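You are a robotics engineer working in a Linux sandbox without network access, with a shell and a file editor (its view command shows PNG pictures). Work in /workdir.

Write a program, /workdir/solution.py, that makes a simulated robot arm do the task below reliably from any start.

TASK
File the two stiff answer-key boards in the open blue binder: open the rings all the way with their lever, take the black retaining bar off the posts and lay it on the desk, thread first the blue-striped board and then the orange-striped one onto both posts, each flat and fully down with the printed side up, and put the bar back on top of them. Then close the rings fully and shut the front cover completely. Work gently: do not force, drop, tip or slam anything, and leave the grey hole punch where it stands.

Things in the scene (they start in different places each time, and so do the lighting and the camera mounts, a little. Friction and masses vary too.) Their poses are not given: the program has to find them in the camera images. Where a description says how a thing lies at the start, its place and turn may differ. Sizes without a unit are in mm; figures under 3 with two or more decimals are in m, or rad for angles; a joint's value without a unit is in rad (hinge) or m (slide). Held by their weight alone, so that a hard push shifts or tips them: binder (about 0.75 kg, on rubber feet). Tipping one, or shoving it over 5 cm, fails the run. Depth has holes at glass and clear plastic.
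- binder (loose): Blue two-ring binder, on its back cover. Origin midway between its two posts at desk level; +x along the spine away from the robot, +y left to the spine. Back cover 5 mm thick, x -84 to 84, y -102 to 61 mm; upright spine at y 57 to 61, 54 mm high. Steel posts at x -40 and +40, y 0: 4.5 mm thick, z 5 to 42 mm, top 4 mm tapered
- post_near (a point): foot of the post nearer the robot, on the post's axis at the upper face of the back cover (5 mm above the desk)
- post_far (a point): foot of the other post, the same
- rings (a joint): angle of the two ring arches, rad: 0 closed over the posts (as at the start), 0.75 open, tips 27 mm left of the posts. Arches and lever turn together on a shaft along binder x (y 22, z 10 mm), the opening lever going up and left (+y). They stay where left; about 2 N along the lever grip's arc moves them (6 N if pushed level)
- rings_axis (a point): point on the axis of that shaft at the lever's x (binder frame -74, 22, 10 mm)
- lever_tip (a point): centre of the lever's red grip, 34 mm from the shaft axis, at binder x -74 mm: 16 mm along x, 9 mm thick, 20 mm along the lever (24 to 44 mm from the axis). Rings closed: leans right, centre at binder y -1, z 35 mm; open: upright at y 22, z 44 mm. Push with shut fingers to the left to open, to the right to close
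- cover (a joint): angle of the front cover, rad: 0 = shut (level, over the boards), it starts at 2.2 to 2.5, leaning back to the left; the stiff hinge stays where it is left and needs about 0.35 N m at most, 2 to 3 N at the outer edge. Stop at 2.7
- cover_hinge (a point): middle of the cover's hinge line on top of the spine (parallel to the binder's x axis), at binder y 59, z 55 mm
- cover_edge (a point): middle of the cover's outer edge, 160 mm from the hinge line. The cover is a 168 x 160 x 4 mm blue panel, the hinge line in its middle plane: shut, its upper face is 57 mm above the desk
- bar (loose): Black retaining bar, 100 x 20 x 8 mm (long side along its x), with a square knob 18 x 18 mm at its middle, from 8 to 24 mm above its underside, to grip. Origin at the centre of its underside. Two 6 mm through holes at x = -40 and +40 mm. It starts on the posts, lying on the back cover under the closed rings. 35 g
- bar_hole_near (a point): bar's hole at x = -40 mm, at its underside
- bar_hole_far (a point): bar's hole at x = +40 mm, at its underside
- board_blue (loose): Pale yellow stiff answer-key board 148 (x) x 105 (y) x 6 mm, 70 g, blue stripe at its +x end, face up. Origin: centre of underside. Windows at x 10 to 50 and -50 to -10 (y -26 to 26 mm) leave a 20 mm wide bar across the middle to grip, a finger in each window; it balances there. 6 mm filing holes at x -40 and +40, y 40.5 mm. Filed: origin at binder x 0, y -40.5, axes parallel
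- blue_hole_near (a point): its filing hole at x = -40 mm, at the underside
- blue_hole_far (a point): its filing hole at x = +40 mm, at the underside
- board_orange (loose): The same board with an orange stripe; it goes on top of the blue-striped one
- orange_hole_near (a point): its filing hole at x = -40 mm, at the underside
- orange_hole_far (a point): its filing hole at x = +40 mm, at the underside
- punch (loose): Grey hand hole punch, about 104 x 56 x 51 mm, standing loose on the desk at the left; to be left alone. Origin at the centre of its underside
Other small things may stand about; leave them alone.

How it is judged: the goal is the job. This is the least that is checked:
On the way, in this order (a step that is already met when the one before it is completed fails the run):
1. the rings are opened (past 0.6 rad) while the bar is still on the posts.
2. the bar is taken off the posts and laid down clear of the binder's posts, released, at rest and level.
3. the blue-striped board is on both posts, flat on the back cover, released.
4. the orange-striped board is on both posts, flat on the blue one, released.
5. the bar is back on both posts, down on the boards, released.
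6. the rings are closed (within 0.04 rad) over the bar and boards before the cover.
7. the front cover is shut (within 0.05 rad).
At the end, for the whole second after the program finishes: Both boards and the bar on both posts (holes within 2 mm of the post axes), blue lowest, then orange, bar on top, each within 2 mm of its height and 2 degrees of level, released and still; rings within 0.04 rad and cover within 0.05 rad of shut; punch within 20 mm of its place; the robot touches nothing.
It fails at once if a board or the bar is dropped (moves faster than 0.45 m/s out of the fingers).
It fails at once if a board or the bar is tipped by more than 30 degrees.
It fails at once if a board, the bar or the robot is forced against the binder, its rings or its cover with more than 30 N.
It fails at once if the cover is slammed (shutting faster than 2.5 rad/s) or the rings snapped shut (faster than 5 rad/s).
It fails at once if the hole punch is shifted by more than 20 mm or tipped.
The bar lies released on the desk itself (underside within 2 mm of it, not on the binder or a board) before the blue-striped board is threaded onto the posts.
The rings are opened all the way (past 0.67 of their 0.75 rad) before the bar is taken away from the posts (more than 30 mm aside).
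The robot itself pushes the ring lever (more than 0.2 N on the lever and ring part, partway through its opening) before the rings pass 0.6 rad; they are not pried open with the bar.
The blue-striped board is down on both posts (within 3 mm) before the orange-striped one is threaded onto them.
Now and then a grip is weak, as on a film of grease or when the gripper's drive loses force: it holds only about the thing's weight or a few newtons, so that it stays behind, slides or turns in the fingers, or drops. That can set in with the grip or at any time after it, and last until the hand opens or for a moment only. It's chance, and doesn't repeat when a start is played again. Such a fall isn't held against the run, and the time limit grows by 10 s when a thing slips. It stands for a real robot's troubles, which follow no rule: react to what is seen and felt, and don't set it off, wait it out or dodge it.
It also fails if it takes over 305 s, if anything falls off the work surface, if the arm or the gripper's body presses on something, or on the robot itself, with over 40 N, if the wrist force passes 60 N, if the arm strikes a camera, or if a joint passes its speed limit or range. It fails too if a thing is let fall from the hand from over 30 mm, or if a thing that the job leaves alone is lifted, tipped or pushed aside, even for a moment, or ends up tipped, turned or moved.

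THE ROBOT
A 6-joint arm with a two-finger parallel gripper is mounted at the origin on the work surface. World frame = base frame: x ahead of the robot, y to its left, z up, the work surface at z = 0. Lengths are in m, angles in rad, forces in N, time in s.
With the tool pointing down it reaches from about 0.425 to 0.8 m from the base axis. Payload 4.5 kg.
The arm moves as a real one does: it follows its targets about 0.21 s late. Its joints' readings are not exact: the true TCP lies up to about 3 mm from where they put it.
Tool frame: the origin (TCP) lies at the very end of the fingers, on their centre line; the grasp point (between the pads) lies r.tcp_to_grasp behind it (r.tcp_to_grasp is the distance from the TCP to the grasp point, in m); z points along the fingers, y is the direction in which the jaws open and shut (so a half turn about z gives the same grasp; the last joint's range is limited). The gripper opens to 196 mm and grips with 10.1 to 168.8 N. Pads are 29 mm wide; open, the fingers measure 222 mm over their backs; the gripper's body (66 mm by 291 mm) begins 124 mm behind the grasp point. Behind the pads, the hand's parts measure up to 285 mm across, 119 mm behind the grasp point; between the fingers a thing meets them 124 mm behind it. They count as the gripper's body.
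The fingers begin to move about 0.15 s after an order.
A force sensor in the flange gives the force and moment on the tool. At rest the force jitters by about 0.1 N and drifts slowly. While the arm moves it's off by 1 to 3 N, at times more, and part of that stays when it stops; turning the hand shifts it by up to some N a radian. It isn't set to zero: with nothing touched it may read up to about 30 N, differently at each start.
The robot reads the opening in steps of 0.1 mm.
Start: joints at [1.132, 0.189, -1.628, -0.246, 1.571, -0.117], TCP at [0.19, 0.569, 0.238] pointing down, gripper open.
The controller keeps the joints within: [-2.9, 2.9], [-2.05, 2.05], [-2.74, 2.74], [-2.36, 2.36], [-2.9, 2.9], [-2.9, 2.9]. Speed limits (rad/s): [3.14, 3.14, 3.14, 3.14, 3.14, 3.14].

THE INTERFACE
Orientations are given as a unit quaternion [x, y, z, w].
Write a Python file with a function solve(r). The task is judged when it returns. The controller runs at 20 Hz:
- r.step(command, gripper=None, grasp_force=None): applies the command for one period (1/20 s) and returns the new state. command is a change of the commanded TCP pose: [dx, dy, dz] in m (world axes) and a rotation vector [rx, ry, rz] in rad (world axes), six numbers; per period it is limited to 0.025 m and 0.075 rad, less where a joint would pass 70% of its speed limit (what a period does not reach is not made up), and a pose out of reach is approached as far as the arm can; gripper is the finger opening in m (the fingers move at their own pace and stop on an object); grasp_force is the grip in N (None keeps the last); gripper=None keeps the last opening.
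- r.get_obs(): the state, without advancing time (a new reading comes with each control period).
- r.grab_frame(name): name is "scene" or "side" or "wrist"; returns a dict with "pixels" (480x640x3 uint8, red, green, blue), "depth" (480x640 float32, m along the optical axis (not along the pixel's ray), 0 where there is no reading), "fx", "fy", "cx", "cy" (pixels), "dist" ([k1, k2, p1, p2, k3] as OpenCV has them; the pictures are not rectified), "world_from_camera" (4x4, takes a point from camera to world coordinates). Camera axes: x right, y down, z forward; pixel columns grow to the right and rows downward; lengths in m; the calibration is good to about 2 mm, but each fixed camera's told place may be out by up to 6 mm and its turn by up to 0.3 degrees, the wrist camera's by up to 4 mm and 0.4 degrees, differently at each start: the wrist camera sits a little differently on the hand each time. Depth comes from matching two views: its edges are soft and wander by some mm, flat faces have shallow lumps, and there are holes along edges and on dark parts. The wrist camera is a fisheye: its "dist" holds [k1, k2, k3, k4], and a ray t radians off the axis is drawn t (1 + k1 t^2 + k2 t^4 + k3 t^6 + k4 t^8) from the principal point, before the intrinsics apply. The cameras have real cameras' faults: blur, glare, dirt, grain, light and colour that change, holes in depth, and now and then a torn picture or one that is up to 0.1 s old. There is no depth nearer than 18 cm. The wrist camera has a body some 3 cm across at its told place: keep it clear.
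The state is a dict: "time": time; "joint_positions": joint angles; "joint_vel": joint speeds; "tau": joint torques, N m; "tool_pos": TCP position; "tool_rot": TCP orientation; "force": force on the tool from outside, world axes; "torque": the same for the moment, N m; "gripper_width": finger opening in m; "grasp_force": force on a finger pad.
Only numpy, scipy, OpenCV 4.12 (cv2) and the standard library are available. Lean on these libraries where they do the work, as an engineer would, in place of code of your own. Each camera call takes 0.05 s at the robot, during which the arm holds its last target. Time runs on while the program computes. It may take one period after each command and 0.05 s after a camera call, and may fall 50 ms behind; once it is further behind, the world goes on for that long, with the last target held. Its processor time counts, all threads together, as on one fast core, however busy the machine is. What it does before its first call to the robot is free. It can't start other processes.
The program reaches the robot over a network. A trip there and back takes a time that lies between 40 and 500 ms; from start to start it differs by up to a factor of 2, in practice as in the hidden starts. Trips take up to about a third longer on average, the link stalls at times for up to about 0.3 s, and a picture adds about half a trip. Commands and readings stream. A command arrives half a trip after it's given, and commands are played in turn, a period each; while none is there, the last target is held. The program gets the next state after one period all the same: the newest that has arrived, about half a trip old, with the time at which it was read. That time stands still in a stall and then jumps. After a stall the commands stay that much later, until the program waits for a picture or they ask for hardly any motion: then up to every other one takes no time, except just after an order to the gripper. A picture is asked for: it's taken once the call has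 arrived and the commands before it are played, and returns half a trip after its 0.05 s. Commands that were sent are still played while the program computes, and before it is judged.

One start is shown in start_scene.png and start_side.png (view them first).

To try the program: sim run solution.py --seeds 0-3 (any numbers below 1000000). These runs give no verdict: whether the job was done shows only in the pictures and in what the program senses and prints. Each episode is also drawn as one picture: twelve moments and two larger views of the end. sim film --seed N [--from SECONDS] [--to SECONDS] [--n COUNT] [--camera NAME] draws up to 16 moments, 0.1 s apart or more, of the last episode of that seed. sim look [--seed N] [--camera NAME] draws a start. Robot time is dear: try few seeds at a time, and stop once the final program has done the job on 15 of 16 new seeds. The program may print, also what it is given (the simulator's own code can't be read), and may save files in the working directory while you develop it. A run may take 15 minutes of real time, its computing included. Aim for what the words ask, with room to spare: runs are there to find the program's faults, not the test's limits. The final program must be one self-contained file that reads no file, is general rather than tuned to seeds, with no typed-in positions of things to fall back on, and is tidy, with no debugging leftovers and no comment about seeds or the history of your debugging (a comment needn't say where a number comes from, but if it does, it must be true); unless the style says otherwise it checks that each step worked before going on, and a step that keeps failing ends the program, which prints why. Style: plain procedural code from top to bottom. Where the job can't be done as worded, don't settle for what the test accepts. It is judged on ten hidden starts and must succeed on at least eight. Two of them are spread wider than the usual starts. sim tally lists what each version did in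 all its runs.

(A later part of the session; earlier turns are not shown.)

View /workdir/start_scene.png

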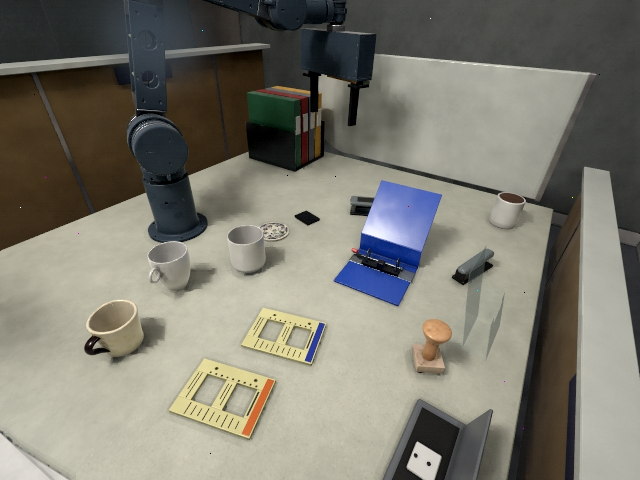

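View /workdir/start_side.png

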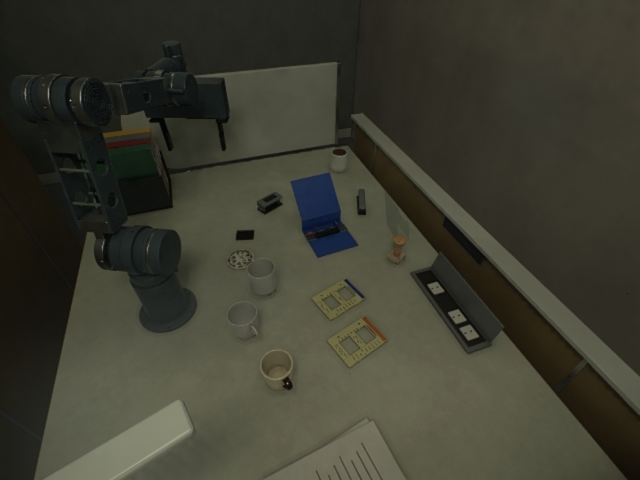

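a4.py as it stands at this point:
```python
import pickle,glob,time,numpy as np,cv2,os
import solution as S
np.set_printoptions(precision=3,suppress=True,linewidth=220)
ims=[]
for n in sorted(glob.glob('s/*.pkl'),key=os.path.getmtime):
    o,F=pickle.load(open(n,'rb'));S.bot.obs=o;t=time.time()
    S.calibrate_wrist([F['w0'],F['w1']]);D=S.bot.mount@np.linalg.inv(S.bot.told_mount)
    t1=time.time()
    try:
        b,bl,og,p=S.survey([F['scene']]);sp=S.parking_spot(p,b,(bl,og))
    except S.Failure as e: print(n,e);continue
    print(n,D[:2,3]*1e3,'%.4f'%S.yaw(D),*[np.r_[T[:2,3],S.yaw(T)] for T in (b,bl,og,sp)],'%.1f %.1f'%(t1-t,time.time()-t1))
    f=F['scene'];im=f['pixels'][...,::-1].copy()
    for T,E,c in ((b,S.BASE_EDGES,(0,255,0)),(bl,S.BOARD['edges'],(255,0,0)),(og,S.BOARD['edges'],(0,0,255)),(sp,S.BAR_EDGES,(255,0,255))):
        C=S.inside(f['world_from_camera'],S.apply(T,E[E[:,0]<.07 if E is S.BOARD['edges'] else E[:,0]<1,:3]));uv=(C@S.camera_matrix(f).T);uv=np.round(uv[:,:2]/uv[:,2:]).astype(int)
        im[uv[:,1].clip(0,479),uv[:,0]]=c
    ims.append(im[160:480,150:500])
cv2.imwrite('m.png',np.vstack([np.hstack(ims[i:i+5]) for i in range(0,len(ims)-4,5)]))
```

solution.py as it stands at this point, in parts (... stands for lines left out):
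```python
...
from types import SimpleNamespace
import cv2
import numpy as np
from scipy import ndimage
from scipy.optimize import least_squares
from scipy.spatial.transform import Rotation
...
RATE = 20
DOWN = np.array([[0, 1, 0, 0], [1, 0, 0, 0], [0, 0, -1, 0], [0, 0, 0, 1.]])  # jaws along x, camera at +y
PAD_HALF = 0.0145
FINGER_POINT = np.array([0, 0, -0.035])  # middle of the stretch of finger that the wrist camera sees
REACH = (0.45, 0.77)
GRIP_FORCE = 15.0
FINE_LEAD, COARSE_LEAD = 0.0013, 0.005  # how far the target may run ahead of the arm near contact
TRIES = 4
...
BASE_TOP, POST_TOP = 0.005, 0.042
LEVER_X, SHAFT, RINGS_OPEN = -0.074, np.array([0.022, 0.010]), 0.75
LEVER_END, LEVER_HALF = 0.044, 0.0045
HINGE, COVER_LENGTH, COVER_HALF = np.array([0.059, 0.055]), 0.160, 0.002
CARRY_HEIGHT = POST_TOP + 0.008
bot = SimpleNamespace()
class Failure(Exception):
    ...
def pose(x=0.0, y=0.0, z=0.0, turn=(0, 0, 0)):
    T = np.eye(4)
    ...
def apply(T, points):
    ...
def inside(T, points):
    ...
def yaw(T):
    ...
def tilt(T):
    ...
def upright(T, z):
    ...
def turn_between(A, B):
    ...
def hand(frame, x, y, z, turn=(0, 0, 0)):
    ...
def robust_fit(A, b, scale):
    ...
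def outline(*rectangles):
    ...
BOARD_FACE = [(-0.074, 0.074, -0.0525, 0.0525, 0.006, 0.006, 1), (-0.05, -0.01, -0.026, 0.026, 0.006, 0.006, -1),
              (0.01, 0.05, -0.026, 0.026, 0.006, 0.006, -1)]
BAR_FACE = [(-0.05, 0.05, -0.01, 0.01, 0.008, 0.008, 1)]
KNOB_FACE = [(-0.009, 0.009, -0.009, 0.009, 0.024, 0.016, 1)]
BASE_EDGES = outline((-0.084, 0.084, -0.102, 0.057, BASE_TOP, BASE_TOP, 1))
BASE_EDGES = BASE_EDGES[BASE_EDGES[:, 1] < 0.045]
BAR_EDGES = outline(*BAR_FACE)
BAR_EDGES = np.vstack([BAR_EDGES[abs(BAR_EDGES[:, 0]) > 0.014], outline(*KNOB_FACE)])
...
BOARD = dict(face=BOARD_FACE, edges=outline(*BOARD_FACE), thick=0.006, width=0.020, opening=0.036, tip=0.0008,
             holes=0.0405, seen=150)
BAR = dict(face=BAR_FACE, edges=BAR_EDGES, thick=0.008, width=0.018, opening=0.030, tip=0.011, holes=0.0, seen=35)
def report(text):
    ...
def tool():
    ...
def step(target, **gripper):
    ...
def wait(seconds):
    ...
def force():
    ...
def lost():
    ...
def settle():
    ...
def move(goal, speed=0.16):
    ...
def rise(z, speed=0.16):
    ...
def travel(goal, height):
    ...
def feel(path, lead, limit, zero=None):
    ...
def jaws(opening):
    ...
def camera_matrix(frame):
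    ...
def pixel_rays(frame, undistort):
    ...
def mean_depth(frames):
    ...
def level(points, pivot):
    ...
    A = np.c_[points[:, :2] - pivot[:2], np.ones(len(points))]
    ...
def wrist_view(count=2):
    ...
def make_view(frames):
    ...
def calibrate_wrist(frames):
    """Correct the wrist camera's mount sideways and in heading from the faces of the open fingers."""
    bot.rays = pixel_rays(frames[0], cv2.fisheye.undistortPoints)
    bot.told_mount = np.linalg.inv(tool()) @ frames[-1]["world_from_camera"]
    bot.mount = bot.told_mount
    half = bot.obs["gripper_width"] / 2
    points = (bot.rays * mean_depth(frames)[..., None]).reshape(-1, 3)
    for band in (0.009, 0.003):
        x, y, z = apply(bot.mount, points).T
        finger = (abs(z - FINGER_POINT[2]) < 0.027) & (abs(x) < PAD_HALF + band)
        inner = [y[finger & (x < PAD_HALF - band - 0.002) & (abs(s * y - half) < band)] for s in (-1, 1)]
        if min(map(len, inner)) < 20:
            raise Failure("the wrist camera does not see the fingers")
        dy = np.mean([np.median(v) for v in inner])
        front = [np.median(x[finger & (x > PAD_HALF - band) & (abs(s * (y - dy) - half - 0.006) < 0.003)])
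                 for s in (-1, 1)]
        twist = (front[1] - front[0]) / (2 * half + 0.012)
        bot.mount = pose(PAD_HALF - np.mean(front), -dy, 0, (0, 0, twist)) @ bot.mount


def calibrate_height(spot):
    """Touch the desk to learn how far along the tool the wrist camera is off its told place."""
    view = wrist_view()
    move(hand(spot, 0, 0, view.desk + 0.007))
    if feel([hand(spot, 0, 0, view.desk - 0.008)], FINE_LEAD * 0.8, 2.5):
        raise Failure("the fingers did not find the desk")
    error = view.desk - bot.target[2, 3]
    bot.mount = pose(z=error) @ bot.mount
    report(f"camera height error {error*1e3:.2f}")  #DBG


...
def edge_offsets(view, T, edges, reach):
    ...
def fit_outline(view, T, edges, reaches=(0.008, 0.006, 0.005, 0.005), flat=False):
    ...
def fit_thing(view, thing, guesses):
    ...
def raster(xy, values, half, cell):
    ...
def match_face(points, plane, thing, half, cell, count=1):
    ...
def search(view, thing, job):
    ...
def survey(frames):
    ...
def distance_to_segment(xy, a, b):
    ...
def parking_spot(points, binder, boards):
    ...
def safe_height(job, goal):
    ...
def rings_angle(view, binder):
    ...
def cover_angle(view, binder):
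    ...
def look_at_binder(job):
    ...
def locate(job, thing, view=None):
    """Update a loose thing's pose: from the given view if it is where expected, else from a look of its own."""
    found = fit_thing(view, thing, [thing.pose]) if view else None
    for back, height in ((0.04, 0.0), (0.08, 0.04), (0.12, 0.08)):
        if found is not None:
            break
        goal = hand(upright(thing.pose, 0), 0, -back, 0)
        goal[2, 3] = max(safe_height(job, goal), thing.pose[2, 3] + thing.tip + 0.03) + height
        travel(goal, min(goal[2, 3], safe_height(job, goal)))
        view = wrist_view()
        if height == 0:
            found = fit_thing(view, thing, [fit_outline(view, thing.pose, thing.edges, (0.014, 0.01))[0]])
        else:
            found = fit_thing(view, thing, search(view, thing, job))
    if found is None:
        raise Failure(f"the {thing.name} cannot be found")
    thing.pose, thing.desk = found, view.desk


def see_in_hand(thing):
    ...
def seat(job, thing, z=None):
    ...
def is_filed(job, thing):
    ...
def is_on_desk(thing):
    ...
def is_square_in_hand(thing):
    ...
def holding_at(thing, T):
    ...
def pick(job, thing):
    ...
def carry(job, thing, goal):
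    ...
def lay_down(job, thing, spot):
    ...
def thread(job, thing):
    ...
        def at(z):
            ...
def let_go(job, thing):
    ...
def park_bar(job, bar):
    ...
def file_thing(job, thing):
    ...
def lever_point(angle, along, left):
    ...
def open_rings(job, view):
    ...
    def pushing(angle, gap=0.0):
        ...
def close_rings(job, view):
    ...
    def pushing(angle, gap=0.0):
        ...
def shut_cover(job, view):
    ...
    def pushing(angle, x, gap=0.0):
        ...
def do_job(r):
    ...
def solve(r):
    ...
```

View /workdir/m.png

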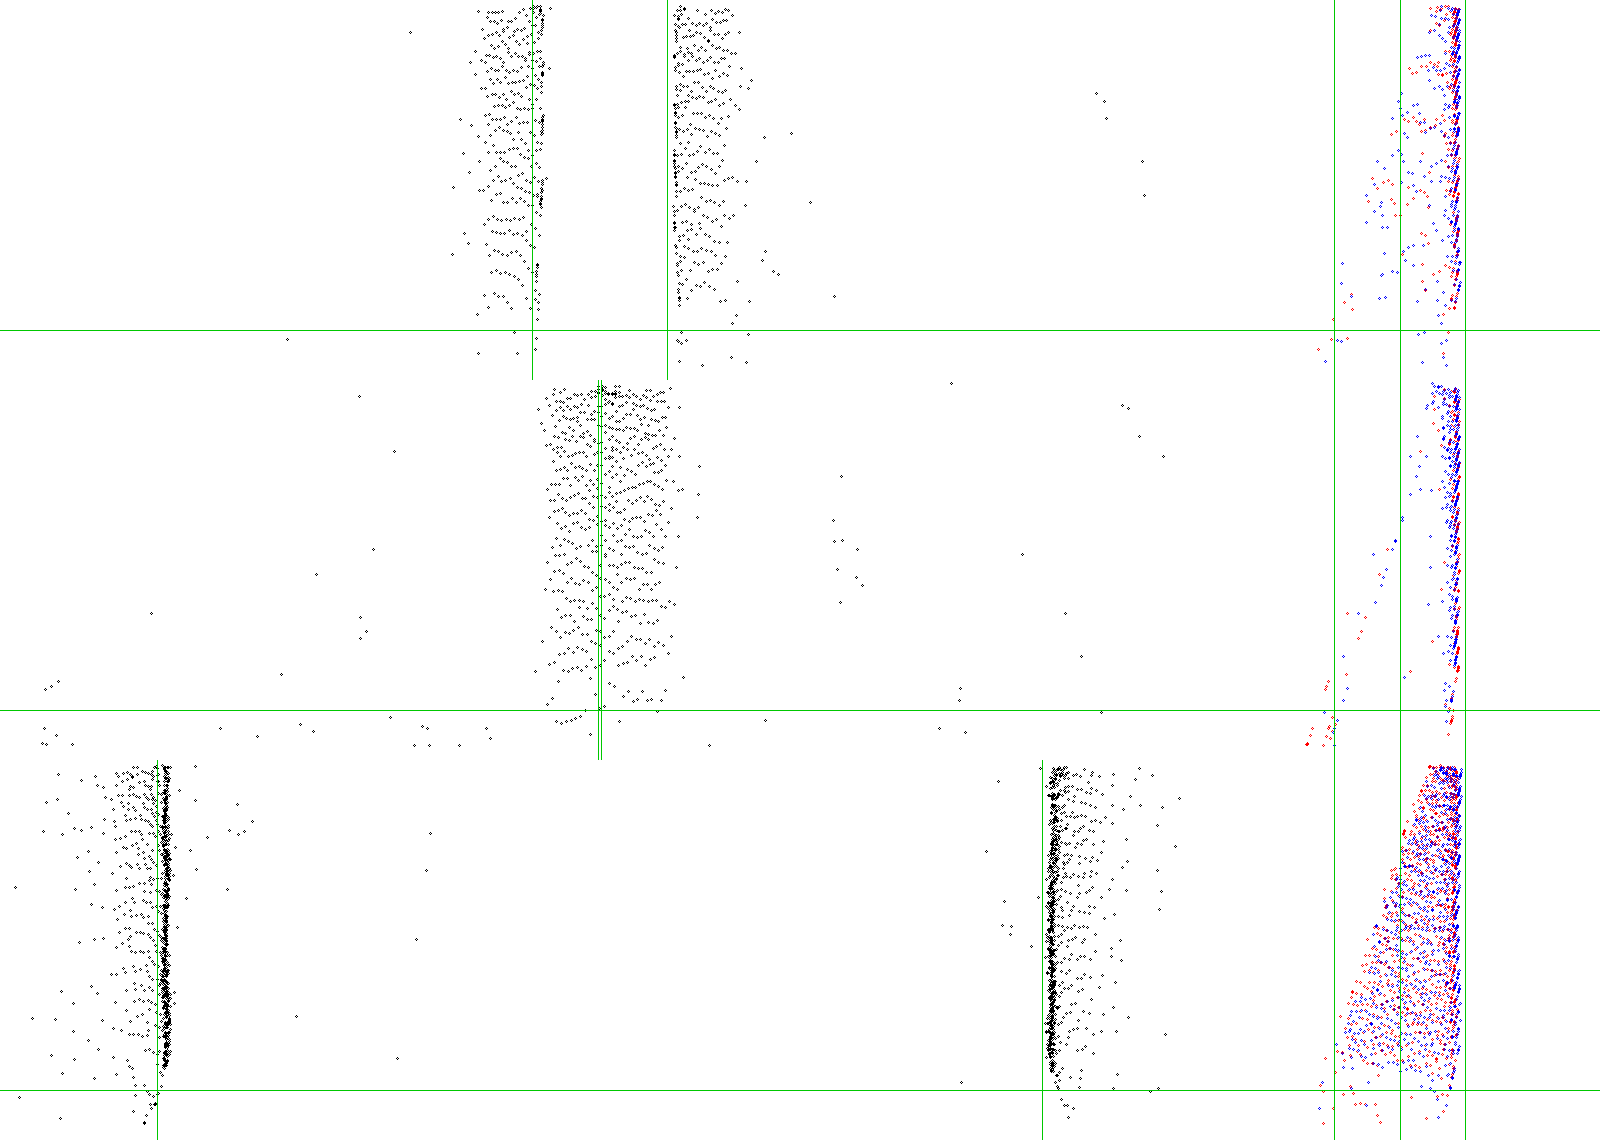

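```bash
cd /workdir; cat > a5.py <<'E'
import pickle,glob,numpy as np,cv2,os
ims=[]
for n in sorted(glob.glob('s/*.pkl'),key=os.path.getmtime):
    o,F=pickle.load(open(n,'rb'));f=F['w0'];d=f['depth'][235:290,130:510]
    im=cv2.applyColorMap(np.clip((d-.17)/.12*255,0,255).astype('u1'),cv2.COLORMAP_TURBO);im[d==0]=0
    ims.append(np.vstack([im,f['pixels'][235:290,130:510,::-1]]))
cv2.imwrite('m.png',np.vstack([np.hstack(ims[i:i+4]) for i in range(0,20,4)]))
E
python3 a5.py
```

View /workdir/m.png

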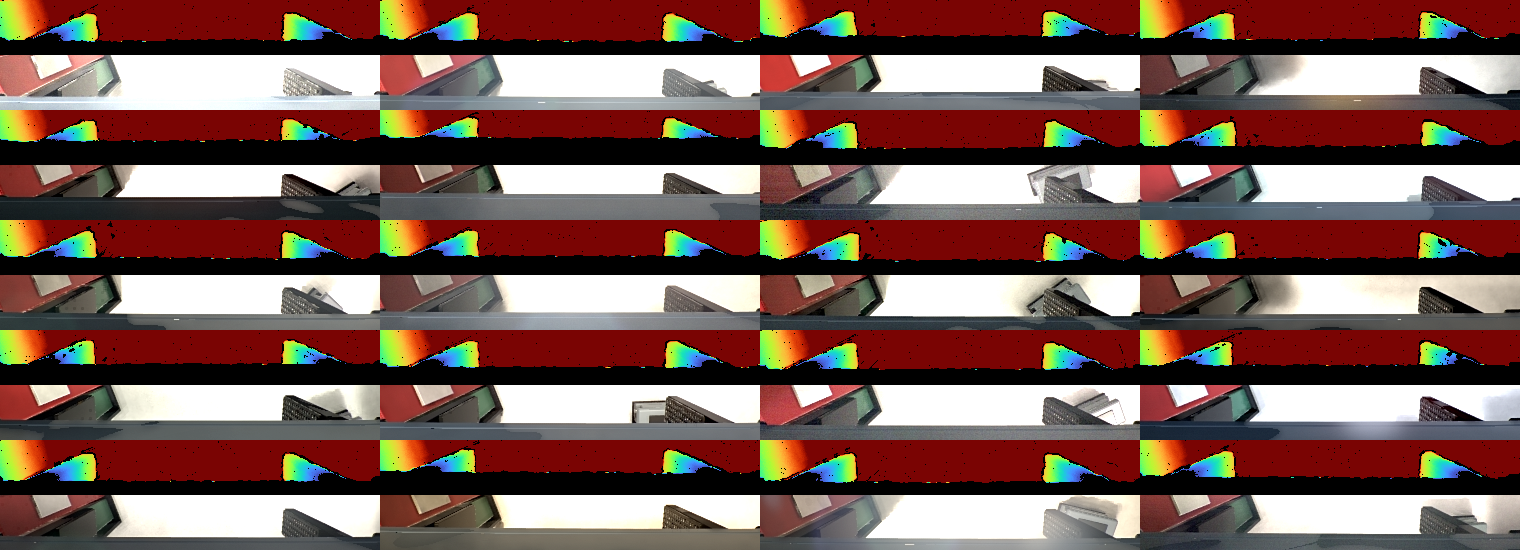

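```bash
cd /workdir; python3 - <<'E'
s=open('solution.py').read()
s=s.replace("""    for band in (0.009, 0.003):
        x, y, z = apply(bot.mount, points).T
        finger = (abs(z - FINGER_POINT[2]) < 0.027) & (abs(x) < PAD_HALF + band)
        inner = [y[finger & (x < PAD_HALF - band - 0.002) & (abs(s * y - half) < band)] for s in (-1, 1)]
""","""    for band, inner_end in ((0.009, 0.03), (0.003, 0.011), (0.002, 0.011)):
        x, y, z = apply(bot.mount, points).T
        finger = (abs(z - FINGER_POINT[2]) < 0.027) & (abs(x) < PAD_HALF + band)
        inner = [y[finger & (x < inner_end) & (abs(s * y - half) < band)] for s in (-1, 1)]
""")
s=s.replace("""    view = wrist_view()
    move(hand(spot, 0, 0, view.desk + 0.007))""","""    view = wrist_view()
    x, y, z = apply(bot.mount, (bot.rays * view.depth[..., None]).reshape(-1, 3)).T
    front = x[(abs(x - PAD_HALF) < 0.004) & (abs(abs(y) - 0.007) < 0.004) & (abs(z - FINGER_POINT[2]) < 0.027)]
    if len(front) > 30:
        bot.mount = pose(x=PAD_HALF - np.median(front)) @ bot.mount
    report(f"camera x error {(np.median(front)-PAD_HALF)*1e3:.2f} {len(front)}")  #DBG
    move(hand(spot, 0, 0, view.desk + 0.007))""")
s=s.replace('"""Touch the desk to learn how far along the tool the wrist camera is off its told place."""','"""Finish the wrist camera\'s mount: look at the shut fingers\' broad face, then touch the desk with them."""')
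open('solution.py','w').write(s)
E
python3 a4.py
```

View /workdir/m.png

```text
   board 0.6433788 0.9641526598101828 -0.1380655633774755
   board 0.6231604 0.09027970300661607 0.2761889208821957
s/4.6910.pkl [ 1.897 -2.035] 0.0041 [ 0.59   0.141 -0.124] [ 0.496 -0.294 -0.244] [ 0.514 -0.114 -0.035] [ 0.645 -0.018 -0.124] 0.4 2.8
   board 0.6347114 1.2431408512192814 0.17589066646366422
   board 0.62025094 -0.3657411236810497 0.5498270132730921
s/0.3624.pkl [ 2.58  -1.825] -0.0026 [ 0.551  0.145 -0.094] [ 0.442 -0.33  -0.105] [ 0.526 -0.072  0.175] [ 0.621 -0.173 -0.094] 0.1 2.3
   board 0.6262703 1.1837700970084164 0.08169572480551643
   board 0.62263465 -0.30679695480478736 0.5979296748671736
s/4.0080.pkl [-0.461 -0.914] 0.0019 [0.541 0.15  0.028] [ 0.505 -0.321  0.105] [ 0.589 -0.141  0.035] [ 0.471 -0.002  0.028] 0.1 2.3
   board 0.64851236 -0.15676459853681363 0.5225772279393142
   board 0.60844433 0.9221280229159503 -0.1502908912217361
s/1.2028.pkl [1.164 1.51 ] 0.0039 [0.573 0.139 0.114] [ 0.559 -0.096  0.105] [ 0.535 -0.291 -0.105] [ 0.686 -0.185  0.114] 0.1 2.4
   board 0.6314252 -0.11671298979948017 0.47506922258322704
   board 0.5915468 1.3227232656582308 -0.09639184567506585
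s/10.2490.pkl [-1.178 -1.186] 0.0056 [ 0.583  0.19  -0.101] [ 0.631 -0.108 -0.105] [ 0.454 -0.288 -0.035] [ 0.458  0.047 -0.101] 0.1 2.4
   board 0.63794416 0.017996834900319586 0.3681284752896591
   board 0.6145656 1.257809939723094 -0.1632921631752367
s/1.9421.pkl [-3.359 -2.017] -0.0022 [ 0.547  0.2   -0.052] [ 0.436 -0.261 -0.314] [ 0.511 -0.111  0.175] [ 0.654  0.04  -0.052] 0.1 2.5
   board 0.6314525 0.4430579660386278 0.07584240063698908
   board 0.61854345 -0.26092806674794994 0.6028611468488206
s/4.2812.pkl [ 0.053 -2.158] 0.0030 [ 0.522  0.169 -0.026] [ 0.436 -0.273  0.105] [ 0.55  -0.078  0.175] [ 0.658  0.03  -0.026] 0.1 2.8
   board 0.6260658 -0.378436435720245 0.7192971652809864
   board 0.59847707 1.4816045409242153 -0.1999030948437549
s/2.8119.pkl [ 0.314 -0.12 ] 0.0067 [ 0.567  0.212 -0.074] [ 0.514 -0.156 -0.105] [ 0.469 -0.303 -0.105] [ 0.651  0.056 -0.074] 0.1 2.7
   board 0.6463506 0.9632098820321395 -0.04040953833787668
   board 0.5767796 -0.388214729666039 0.5817214453990283
s/0.1721.pkl [0.704 0.041] -0.0036 [0.55  0.156 0.071] [ 0.46  -0.3   -0.244] [ 0.442 -0.141 -0.244] [0.65  0.008 0.071] 0.1 2.6
   board 0.65746576 1.161975167545078 -0.1605608694491502
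   board 0.6033152 0.02867844800398836 0.23630784873557237
s/4.6588.pkl [-0.988 -2.872] 0.0018 [0.607 0.127 0.066] [ 0.385 -0.333 -0.175] [ 0.466 -0.084  0.105] [ 0.673 -0.119  0.066] 0.1 3.0
   board 0.63045436 -0.2043407950378719 0.5806953037264766
   board 0.6163746 1.3480731482996928 -0.21180928227942492
s/6.7823.pkl [ 2.556 -2.663] 0.0027 [ 0.511  0.168 -0.11 ] [ 0.538 -0.072  0.035] [ 0.472 -0.318  0.035] [ 0.64   0.013 -0.11 ] 0.1 3.2
   board 0.65752506 -0.08933536010773369 0.5210145042386107
   board 0.63392466 0.8314873759524053 -0.10189219554887567
s/2.9510.pkl [1.512 1.67 ] 0.0043 [ 0.566  0.133 -0.087] [ 0.571 -0.093 -0.105] [ 0.532 -0.33   0.035] [ 0.413 -0.18  -0.087] 0.1 2.8
   board 0.6468127 -0.22983178876750904 0.5874566457091668
   board 0.5795407 1.1607483135818106 -0.21524635764816033
s/3.7187.pkl [-1.662 -0.682] -0.0005 [ 0.6    0.154 -0.081] [ 0.529 -0.057 -0.035] [ 0.487 -0.291  0.175] [ 0.691 -0.144 -0.081] 0.1 3.4
   board 0.64830285 -0.2609889028446588 0.5878094153466955
   board 0.6330208 0.8748884744080612 -0.03204411909352104
s/2.5089.pkl [-0.6   -3.423] 0.0008 [ 0.527  0.171 -0.045] [ 0.538 -0.141  0.105] [ 0.472 -0.297  0.035] [ 0.646  0.016 -0.045] 0.1 2.9
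   board 0.6375771 -0.5438756652967726 0.6488299918792086
   board 0.6161386 1.1896792290215463 -0.028318416741228036
s/5.8698.pkl [ 1.064 -1.738] 0.0017 [0.624 0.085 0.082] [ 0.523 -0.105  0.035] [ 0.565 -0.261  0.244] [ 0.698 -0.144  0.082] 0.1 2.6
   board 0.6181014 -0.18442271320257952 0.6145430511628803
   board 0.611072 1.1894048768120593 -0.23287383595678604
s/1.8535.pkl [-0.155  2.772] -0.0006 [ 0.587  0.127 -0.106] [ 0.499 -0.09   0.035] [ 0.472 -0.303  0.035] [ 0.672 -0.113 -0.106] 0.1 2.9
   board 0.65877086 -0.2690060829880615 0.5767535752912784
   board 0.619454 0.89942692582215 0.059898141581069
s/5.1883.pkl [ 1.85  -0.704] -0.0001 [ 0.606  0.12  -0.034] [ 0.487 -0.162  0.105] [ 0.478 -0.351  0.384] [ 0.688 -0.128 -0.034] 0.1 3.1
   board 0.6459541 -0.22565298487906327 0.558084365467855
   board 0.60647553 0.472459294077865 -0.04294771655963922
s/11.2671.pkl [-2.816 -0.596] -0.0013 [ 0.574  0.076 -0.021] [ 0.61  -0.147  0.244] [ 0.46  -0.315 -0.244] [ 0.451 -0.071 -0.021] 0.1 3.0
   board 0.64430153 -0.2115645778692214 0.47600443164318146
   board 0.6257811 1.2457728659384606 -0.04743972507156047
s/5.0168.pkl [ 2.253 -1.601] -0.0026 [ 0.551  0.158 -0.094] [ 0.538 -0.138  0.244] [ 0.493 -0.324 -0.384] [ 0.652 -0.002 -0.094] 0.1 2.7
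   board 0.6162913 -0.3820736854850113 0.6317342079771384
   board 0.61320305 1.1449534442697584 -0.08810726751026675
s/4.0303.pkl [0.087 1.003] -0.0059 [ 0.554  0.221 -0.105] [ 0.466 -0.069  0.035] [ 0.502 -0.291 -0.035] [ 0.638  0.061 -0.105] 0.1 2.8
```

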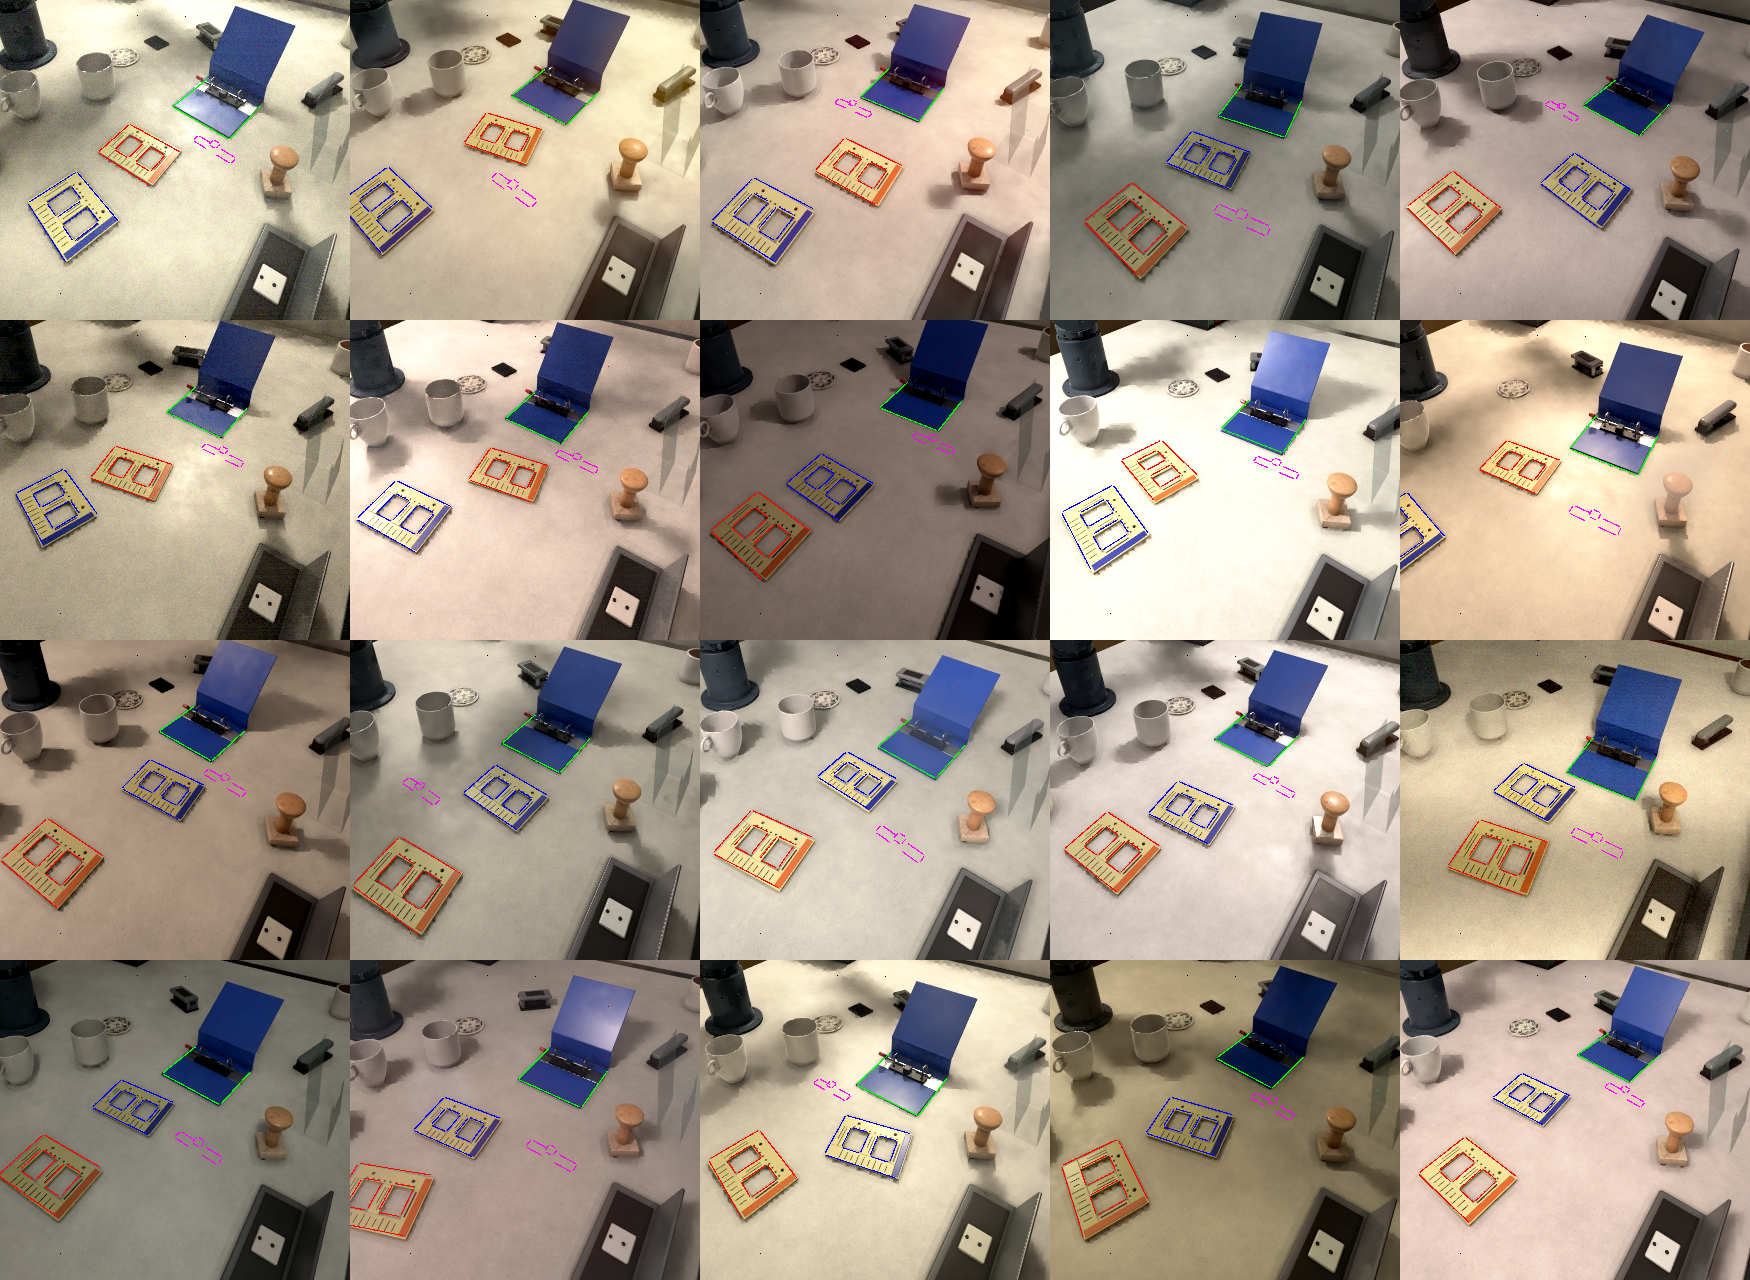

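```bash
cd /workdir; mkdir -p v; cat > tail.py <<'E'

_solve = solve
def solve(r):
    import pickle
    n = 'v/%.3f.pkl' % abs(r.get_obs()['force'][0])
    try:
        _solve(r)
    finally:
        for v in bot.log:
            v.points = None; v.frame = dict(v.frame, depth=None)
        pickle.dump((bot.log, bot.rays.astype('f4')), open(n, 'wb')); print(n)
E
cat solution.py tail.py > dev.py; time sim run dev.py --seeds 0
```

```text
seed 0: stopped at 255.92 s: the program stopped with an error, or used up its computing time (255.92 s, 1.91 s of it while the program computed)
  peaks (forces smoothed over 0.04 s; joint_speed as a share of its limit): {'wrist_N': 20.52, 'joint_speed': 0.19}
  printed:
    Traceback (most recent call last):
      File "/workdir/dev.py", line 910, in solve
        pickle.dump((bot.log, bot.rays.astype('f4')), open(n, 'wb')); print(n)
        ~~~~~~~~~~~^^^^^^^^^^^^^^^^^^^^^^^^^^^^^^^^^^^^^^^^^^^^^^^^^
    OSError: [Errno 27] File too large
       board 0.6852215 0.9829289091910982 -0.14750047121285906
       board 0.6427558 0.08503250661249027 0.23048624735282605
       0.0 s    binder [0.59 0.14] -0.12 blue [ 0.496 -0.294] -0.24 orange [ 0.514 -0.114] -0.03 spot [ 0.641 -0.017]
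      13.8 s  camera x error 0.02 261
      19.1 s  camera height error -0.05
      22.2 s    binder moved [ 0.62 -0.23 -0.03] 0.0076 support 349 fat 0.20
      28.3 s    open peak 2.9 force [-0.5 -1.  -2.1]
      29.9 s    open peak 2.9 force [-0.2 -1.2 -2.4]
      33.4 s    binder moved [-0.17  0.08 -0.01] 0.0036 support 355 fat 0.17
      33.4 s  rings at 0.75 rad
      33.4 s    bar support 174 fat -0.05 tilt 0.003
      38.9 s    gripped 17.9 force [0.4 0.  0. ]
      41.9 s    lift peak 3.1
      43.3 s    bar support 73 fat 0.16 tilt 0.009
      43.3 s    hold [-0.42 -0.49 11.27] [ 0.     -0.0003  0.0016] w 17.9 gf 15.0
      48.5 s    bar support 75 fat -0.10 tilt 0.005
      48.5 s    hold [-0.1  -0.33 11.23] [ 0.0001 -0.0008  0.0038] w 17.9 gf 15.0
      55.1 s    bar support 198 fat -0.00 tilt 0.003
      55.1 s  the bar lies on the desk
      57.8 s    binder moved [-0.47 -0.02  0.01] -0.0005 support 342 fat 0.23
      62.6 s    blue board support 706 fat -0.05 tilt 0.002
      68.2 s    gripped 19.8 force [-0.3 -0.3  0.3]
      70.6 s    blue board support 398 fat 0.10 tilt 0.001
      70.6 s    hold [ 0.06 -0.49  0.86] [ 0.     -0.0004  0.0032] w 19.8 gf 15.0
      77.6 s    blue board support 397 fat 0.09 tilt 0.001
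      77.6 s    hold [ 0.04 -0.49  0.89] [ 0.0001 -0.0009  0.0026] w 19.8 gf 15.0
      82.0 s    entered True peak 0.9 force [-0.2  0.1  0.1]
      83.4 s    blue board support 396 fat -0.00 tilt 0.000
      83.4 s    hold [ 0.   -0.52  0.85] [ 0.0001 -0.0013  0.0031] w 19.8 gf 15.0
      86.0 s    slid peak 0.9 force [-0.1 -0.2 -0.3]
      88.7 s    down at 0.29
      92.9 s    binder moved [ 0.19  0.02 -0.  ] -0.0019 support 332 fat 0.25
      92.9 s    blue board support 752 fat 0.00 tilt 0.002
      92.9 s    filed error [[0.37, -0.35, 0.37], [0.37, 0.16, 0.37]]
      92.9 s  the blue board is filed
      95.9 s    orange board support 702 fat -0.15 tilt 0.002
     101.0 s    gripped 19.8 force [ 0.  -0.1  0.2]
     103.4 s    orange board support 400 fat 0.10 tilt 0.003
     103.4 s    hold [ 0.07 -0.36  0.9 ] [ 0.     -0.0004  0.0033] w 19.8 gf 15.0
     108.2 s    orange board support 397 fat 0.04 tilt 0.004
     108.2 s    hold [ 0.18 -0.49  0.93] [ 0.0001 -0.0009  0.0026] w 19.8 gf 15.0
     112.4 s    entered True peak 0.8 force [ 0.1  0.5 -0.1]
     113.8 s    orange board support 396 fat 0.07 tilt 0.003
     113.8 s    hold [ 0.11 -0.48  0.88] [ 0.0001 -0.0012  0.0021] w 19.8 gf 15.0
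     115.9 s    slid peak 1.0 force [ 0.1 -0.1 -0.1]
     118.8 s    down at 0.23
     122.6 s    binder moved [ 0.02  0.44 -0.01] -0.0033 support 239 fat -0.05
     122.6 s    orange board support 746 fat 0.06 tilt 0.001
     122.6 s    filed error [[0.48, -1.12, 0.31], [0.47, -0.47, 0.31]]
     122.6 s  the orange board is filed
     124.8 s    bar support 200 fat -0.16 tilt 0.002
     129.8 s    gripped 17.9 force [ 0.   0.1 -0.2]
     132.1 s    bar support 76 fat 0.10 tilt 0.006
     132.1 s    hold [-0.09 -0.47 11.08] [ 0.     -0.0004  0.0052] w 17.9 gf 15.0
     136.1 s    bar support 74 fat 0.06 tilt 0.019
     136.1 s    hold [-0.13 -0.44 11.  ] [ 0.     -0.0008  0.0048] w 17.9 gf 15.0
     140.6 s    entered True peak 1.1 force [ 0.5 -0.9 -0.2]
     142.0 s    bar support 74 fat 0.01 tilt 0.006
     142.0 s    hold [-0.29 -0.36 11.05] [ 0.0001 -0.0012  0.0029] w 17.9 gf 15.0
     143.6 s    slid peak 2.9 force [ 1.6 -2.   0.1]
     146.2 s    down at 0.27
     150.1 s    binder moved [ 0.09  4.67 -0.02] -0.0004 support 177 fat -0.05
     150.1 s    bar support 191 fat -0.03 tilt 0.006
     150.1 s    filed error [[0.16, -5.43, 0.31], [0.15, -4.91, 0.31]]
     155.3 s    gripped 17.9 force [ 0.6 -0.4 -0.4]
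     157.7 s    lift peak 3.4
     159.1 s    bar support 72 fat -0.01 tilt 0.003
     159.1 s    hold [ 0.04 -0.52 11.2 ] [ 0.     -0.0004  0.0034] w 17.9 gf 15.0
     161.2 s    bar support 72 fat 0.03 tilt 0.006
     161.2 s    hold [-0.19 -0.27 11.3 ] [ 0.0001 -0.0008  0.0043] w 17.9 gf 15.0
     163.8 s    entered False peak 5.4 force [-1.4 -0.   5.3]
     163.8 s  the bar does not go onto the posts
     165.6 s    bar support 72 fat 0.05 tilt 0.005
     165.6 s    hold [-0.19 -0.42 11.22] [ 0.0001 -0.0012  0.0053] w 17.9 gf 15.0
     168.2 s    entered False peak 5.7 force [-1.6  0.3  5.4]
     168.2 s  the bar does not go onto the posts
     170.0 s    bar support 76 fat -0.02 tilt 0.003
     170.0 s    hold [-0.06 -0.53 11.25] [ 0.0001 -0.0016  0.0093] w 17.9 gf 15.0
     172.6 s    entered False peak 5.2 force [-1.5 -0.   5.4]
     172.6 s  the bar does not go onto the posts
     174.4 s    bar support 71 fat 0.08 tilt 0.005
     174.4 s    hold [-0.14 -0.31 11.24] [ 0.0001 -0.0019  0.0068] w 17.9 gf 15.0
     177.1 s    entered False peak 5.4 force [-1.6  0.1  5.3]
     177.1 s  the bar does not go onto the posts
     179.0 s    bar support 73 fat -0.05 tilt 0.007
     179.0 s    hold [ 1.000e-02 -3.300e-01  1.116e+01] [ 0.0002 -0.0023  0.0062] w 17.9 gf 15.0
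     181.5 s    entered False peak 5.2 force [-1.9 -0.2  5. ]
     181.5 s  the bar does not go onto the posts
     182.0 s  setting the bar down to grip it anew
     187.3 s    bar support 75 fat -0.06 tilt 0.006
     187.3 s    hold [ 0.05 -0.36 11.21] [ 0.0002 -0.0028  0.0054] w 17.9 gf 15.0
     194.6 s    binder moved [-0.15 -4.76  0.03] -0.0004 support 271 fat 0.02
     194.6 s    bar support 35 fat 0.02 tilt 0.000
     197.0 s    bar support 200 fat -0.08 tilt 0.002
     197.0 s    filed error [[70.18, -150.58, -17.28], [70.17, -149.79, -17.28]]
     202.1 s    gripped 17.9 force [ 0. -0.  0.]
     204.4 s    bar support 75 fat -0.06 tilt 0.005
     204.4 s    hold [-0.07 -0.53 11.1 ] [ 0.     -0.0004  0.0046] w 17.9 gf 15.0
     208.5 s    bar support 75 fat -0.04 tilt 0.000
     208.5 s    hold [-0.13 -0.52 11.05] [ 0.     -0.0008  0.0033] w 17.9 gf 15.0
     212.7 s    entered True peak 0.8 force [-0.  -0.6  0.3]
     214.1 s    bar support 74 fat -0.05 tilt 0.004
     214.1 s    hold [-0.26 -0.38 11.01] [ 0.0001 -0.0012  0.0052] w 17.9 gf 15.0
     215.7 s    slid peak 1.1 force [ 0.1 -0.5  0.1]
     218.4 s    down at 0.23
     222.4 s    binder moved [-0.16 -0.11 -0.02] 0.0027 support 298 fat 0.01
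     222.4 s    bar support 184 fat 0.03 tilt 0.007
     222.4 s    filed error [[0.46, -0.37, 0.32], [0.46, -0.23, 0.32]]
     222.4 s  the bar is filed
     224.3 s    binder moved [ 0.2  -0.05  0.09] -0.0017 support 302 fat -0.08
     232.9 s    close peak 2.9 force [0.1 0.3 2.8]
     235.1 s    close peak 3.0 force [1.1 0.4 2.1] short -0.040
     238.8 s    binder moved [ 0.11 -0.3  -0.14] -0.0006 support 328 fat -0.07
     238.8 s  rings at -0.01 rad
     238.8 s    cover 2.231
     251.4 s    cover peak 3.3 force [0.1 0.8 0.8]
     253.9 s    cover peak 3.3 force [-2.5  0.8  4.4]
     255.8 s  cover at 0.006 rad
     255.8 s  done
seed 0 drawn, picture: /workdir/pics/film_23_0.png
1 run

real	11m3.092s
user	0m0.035s
sys	0m0.008s
```

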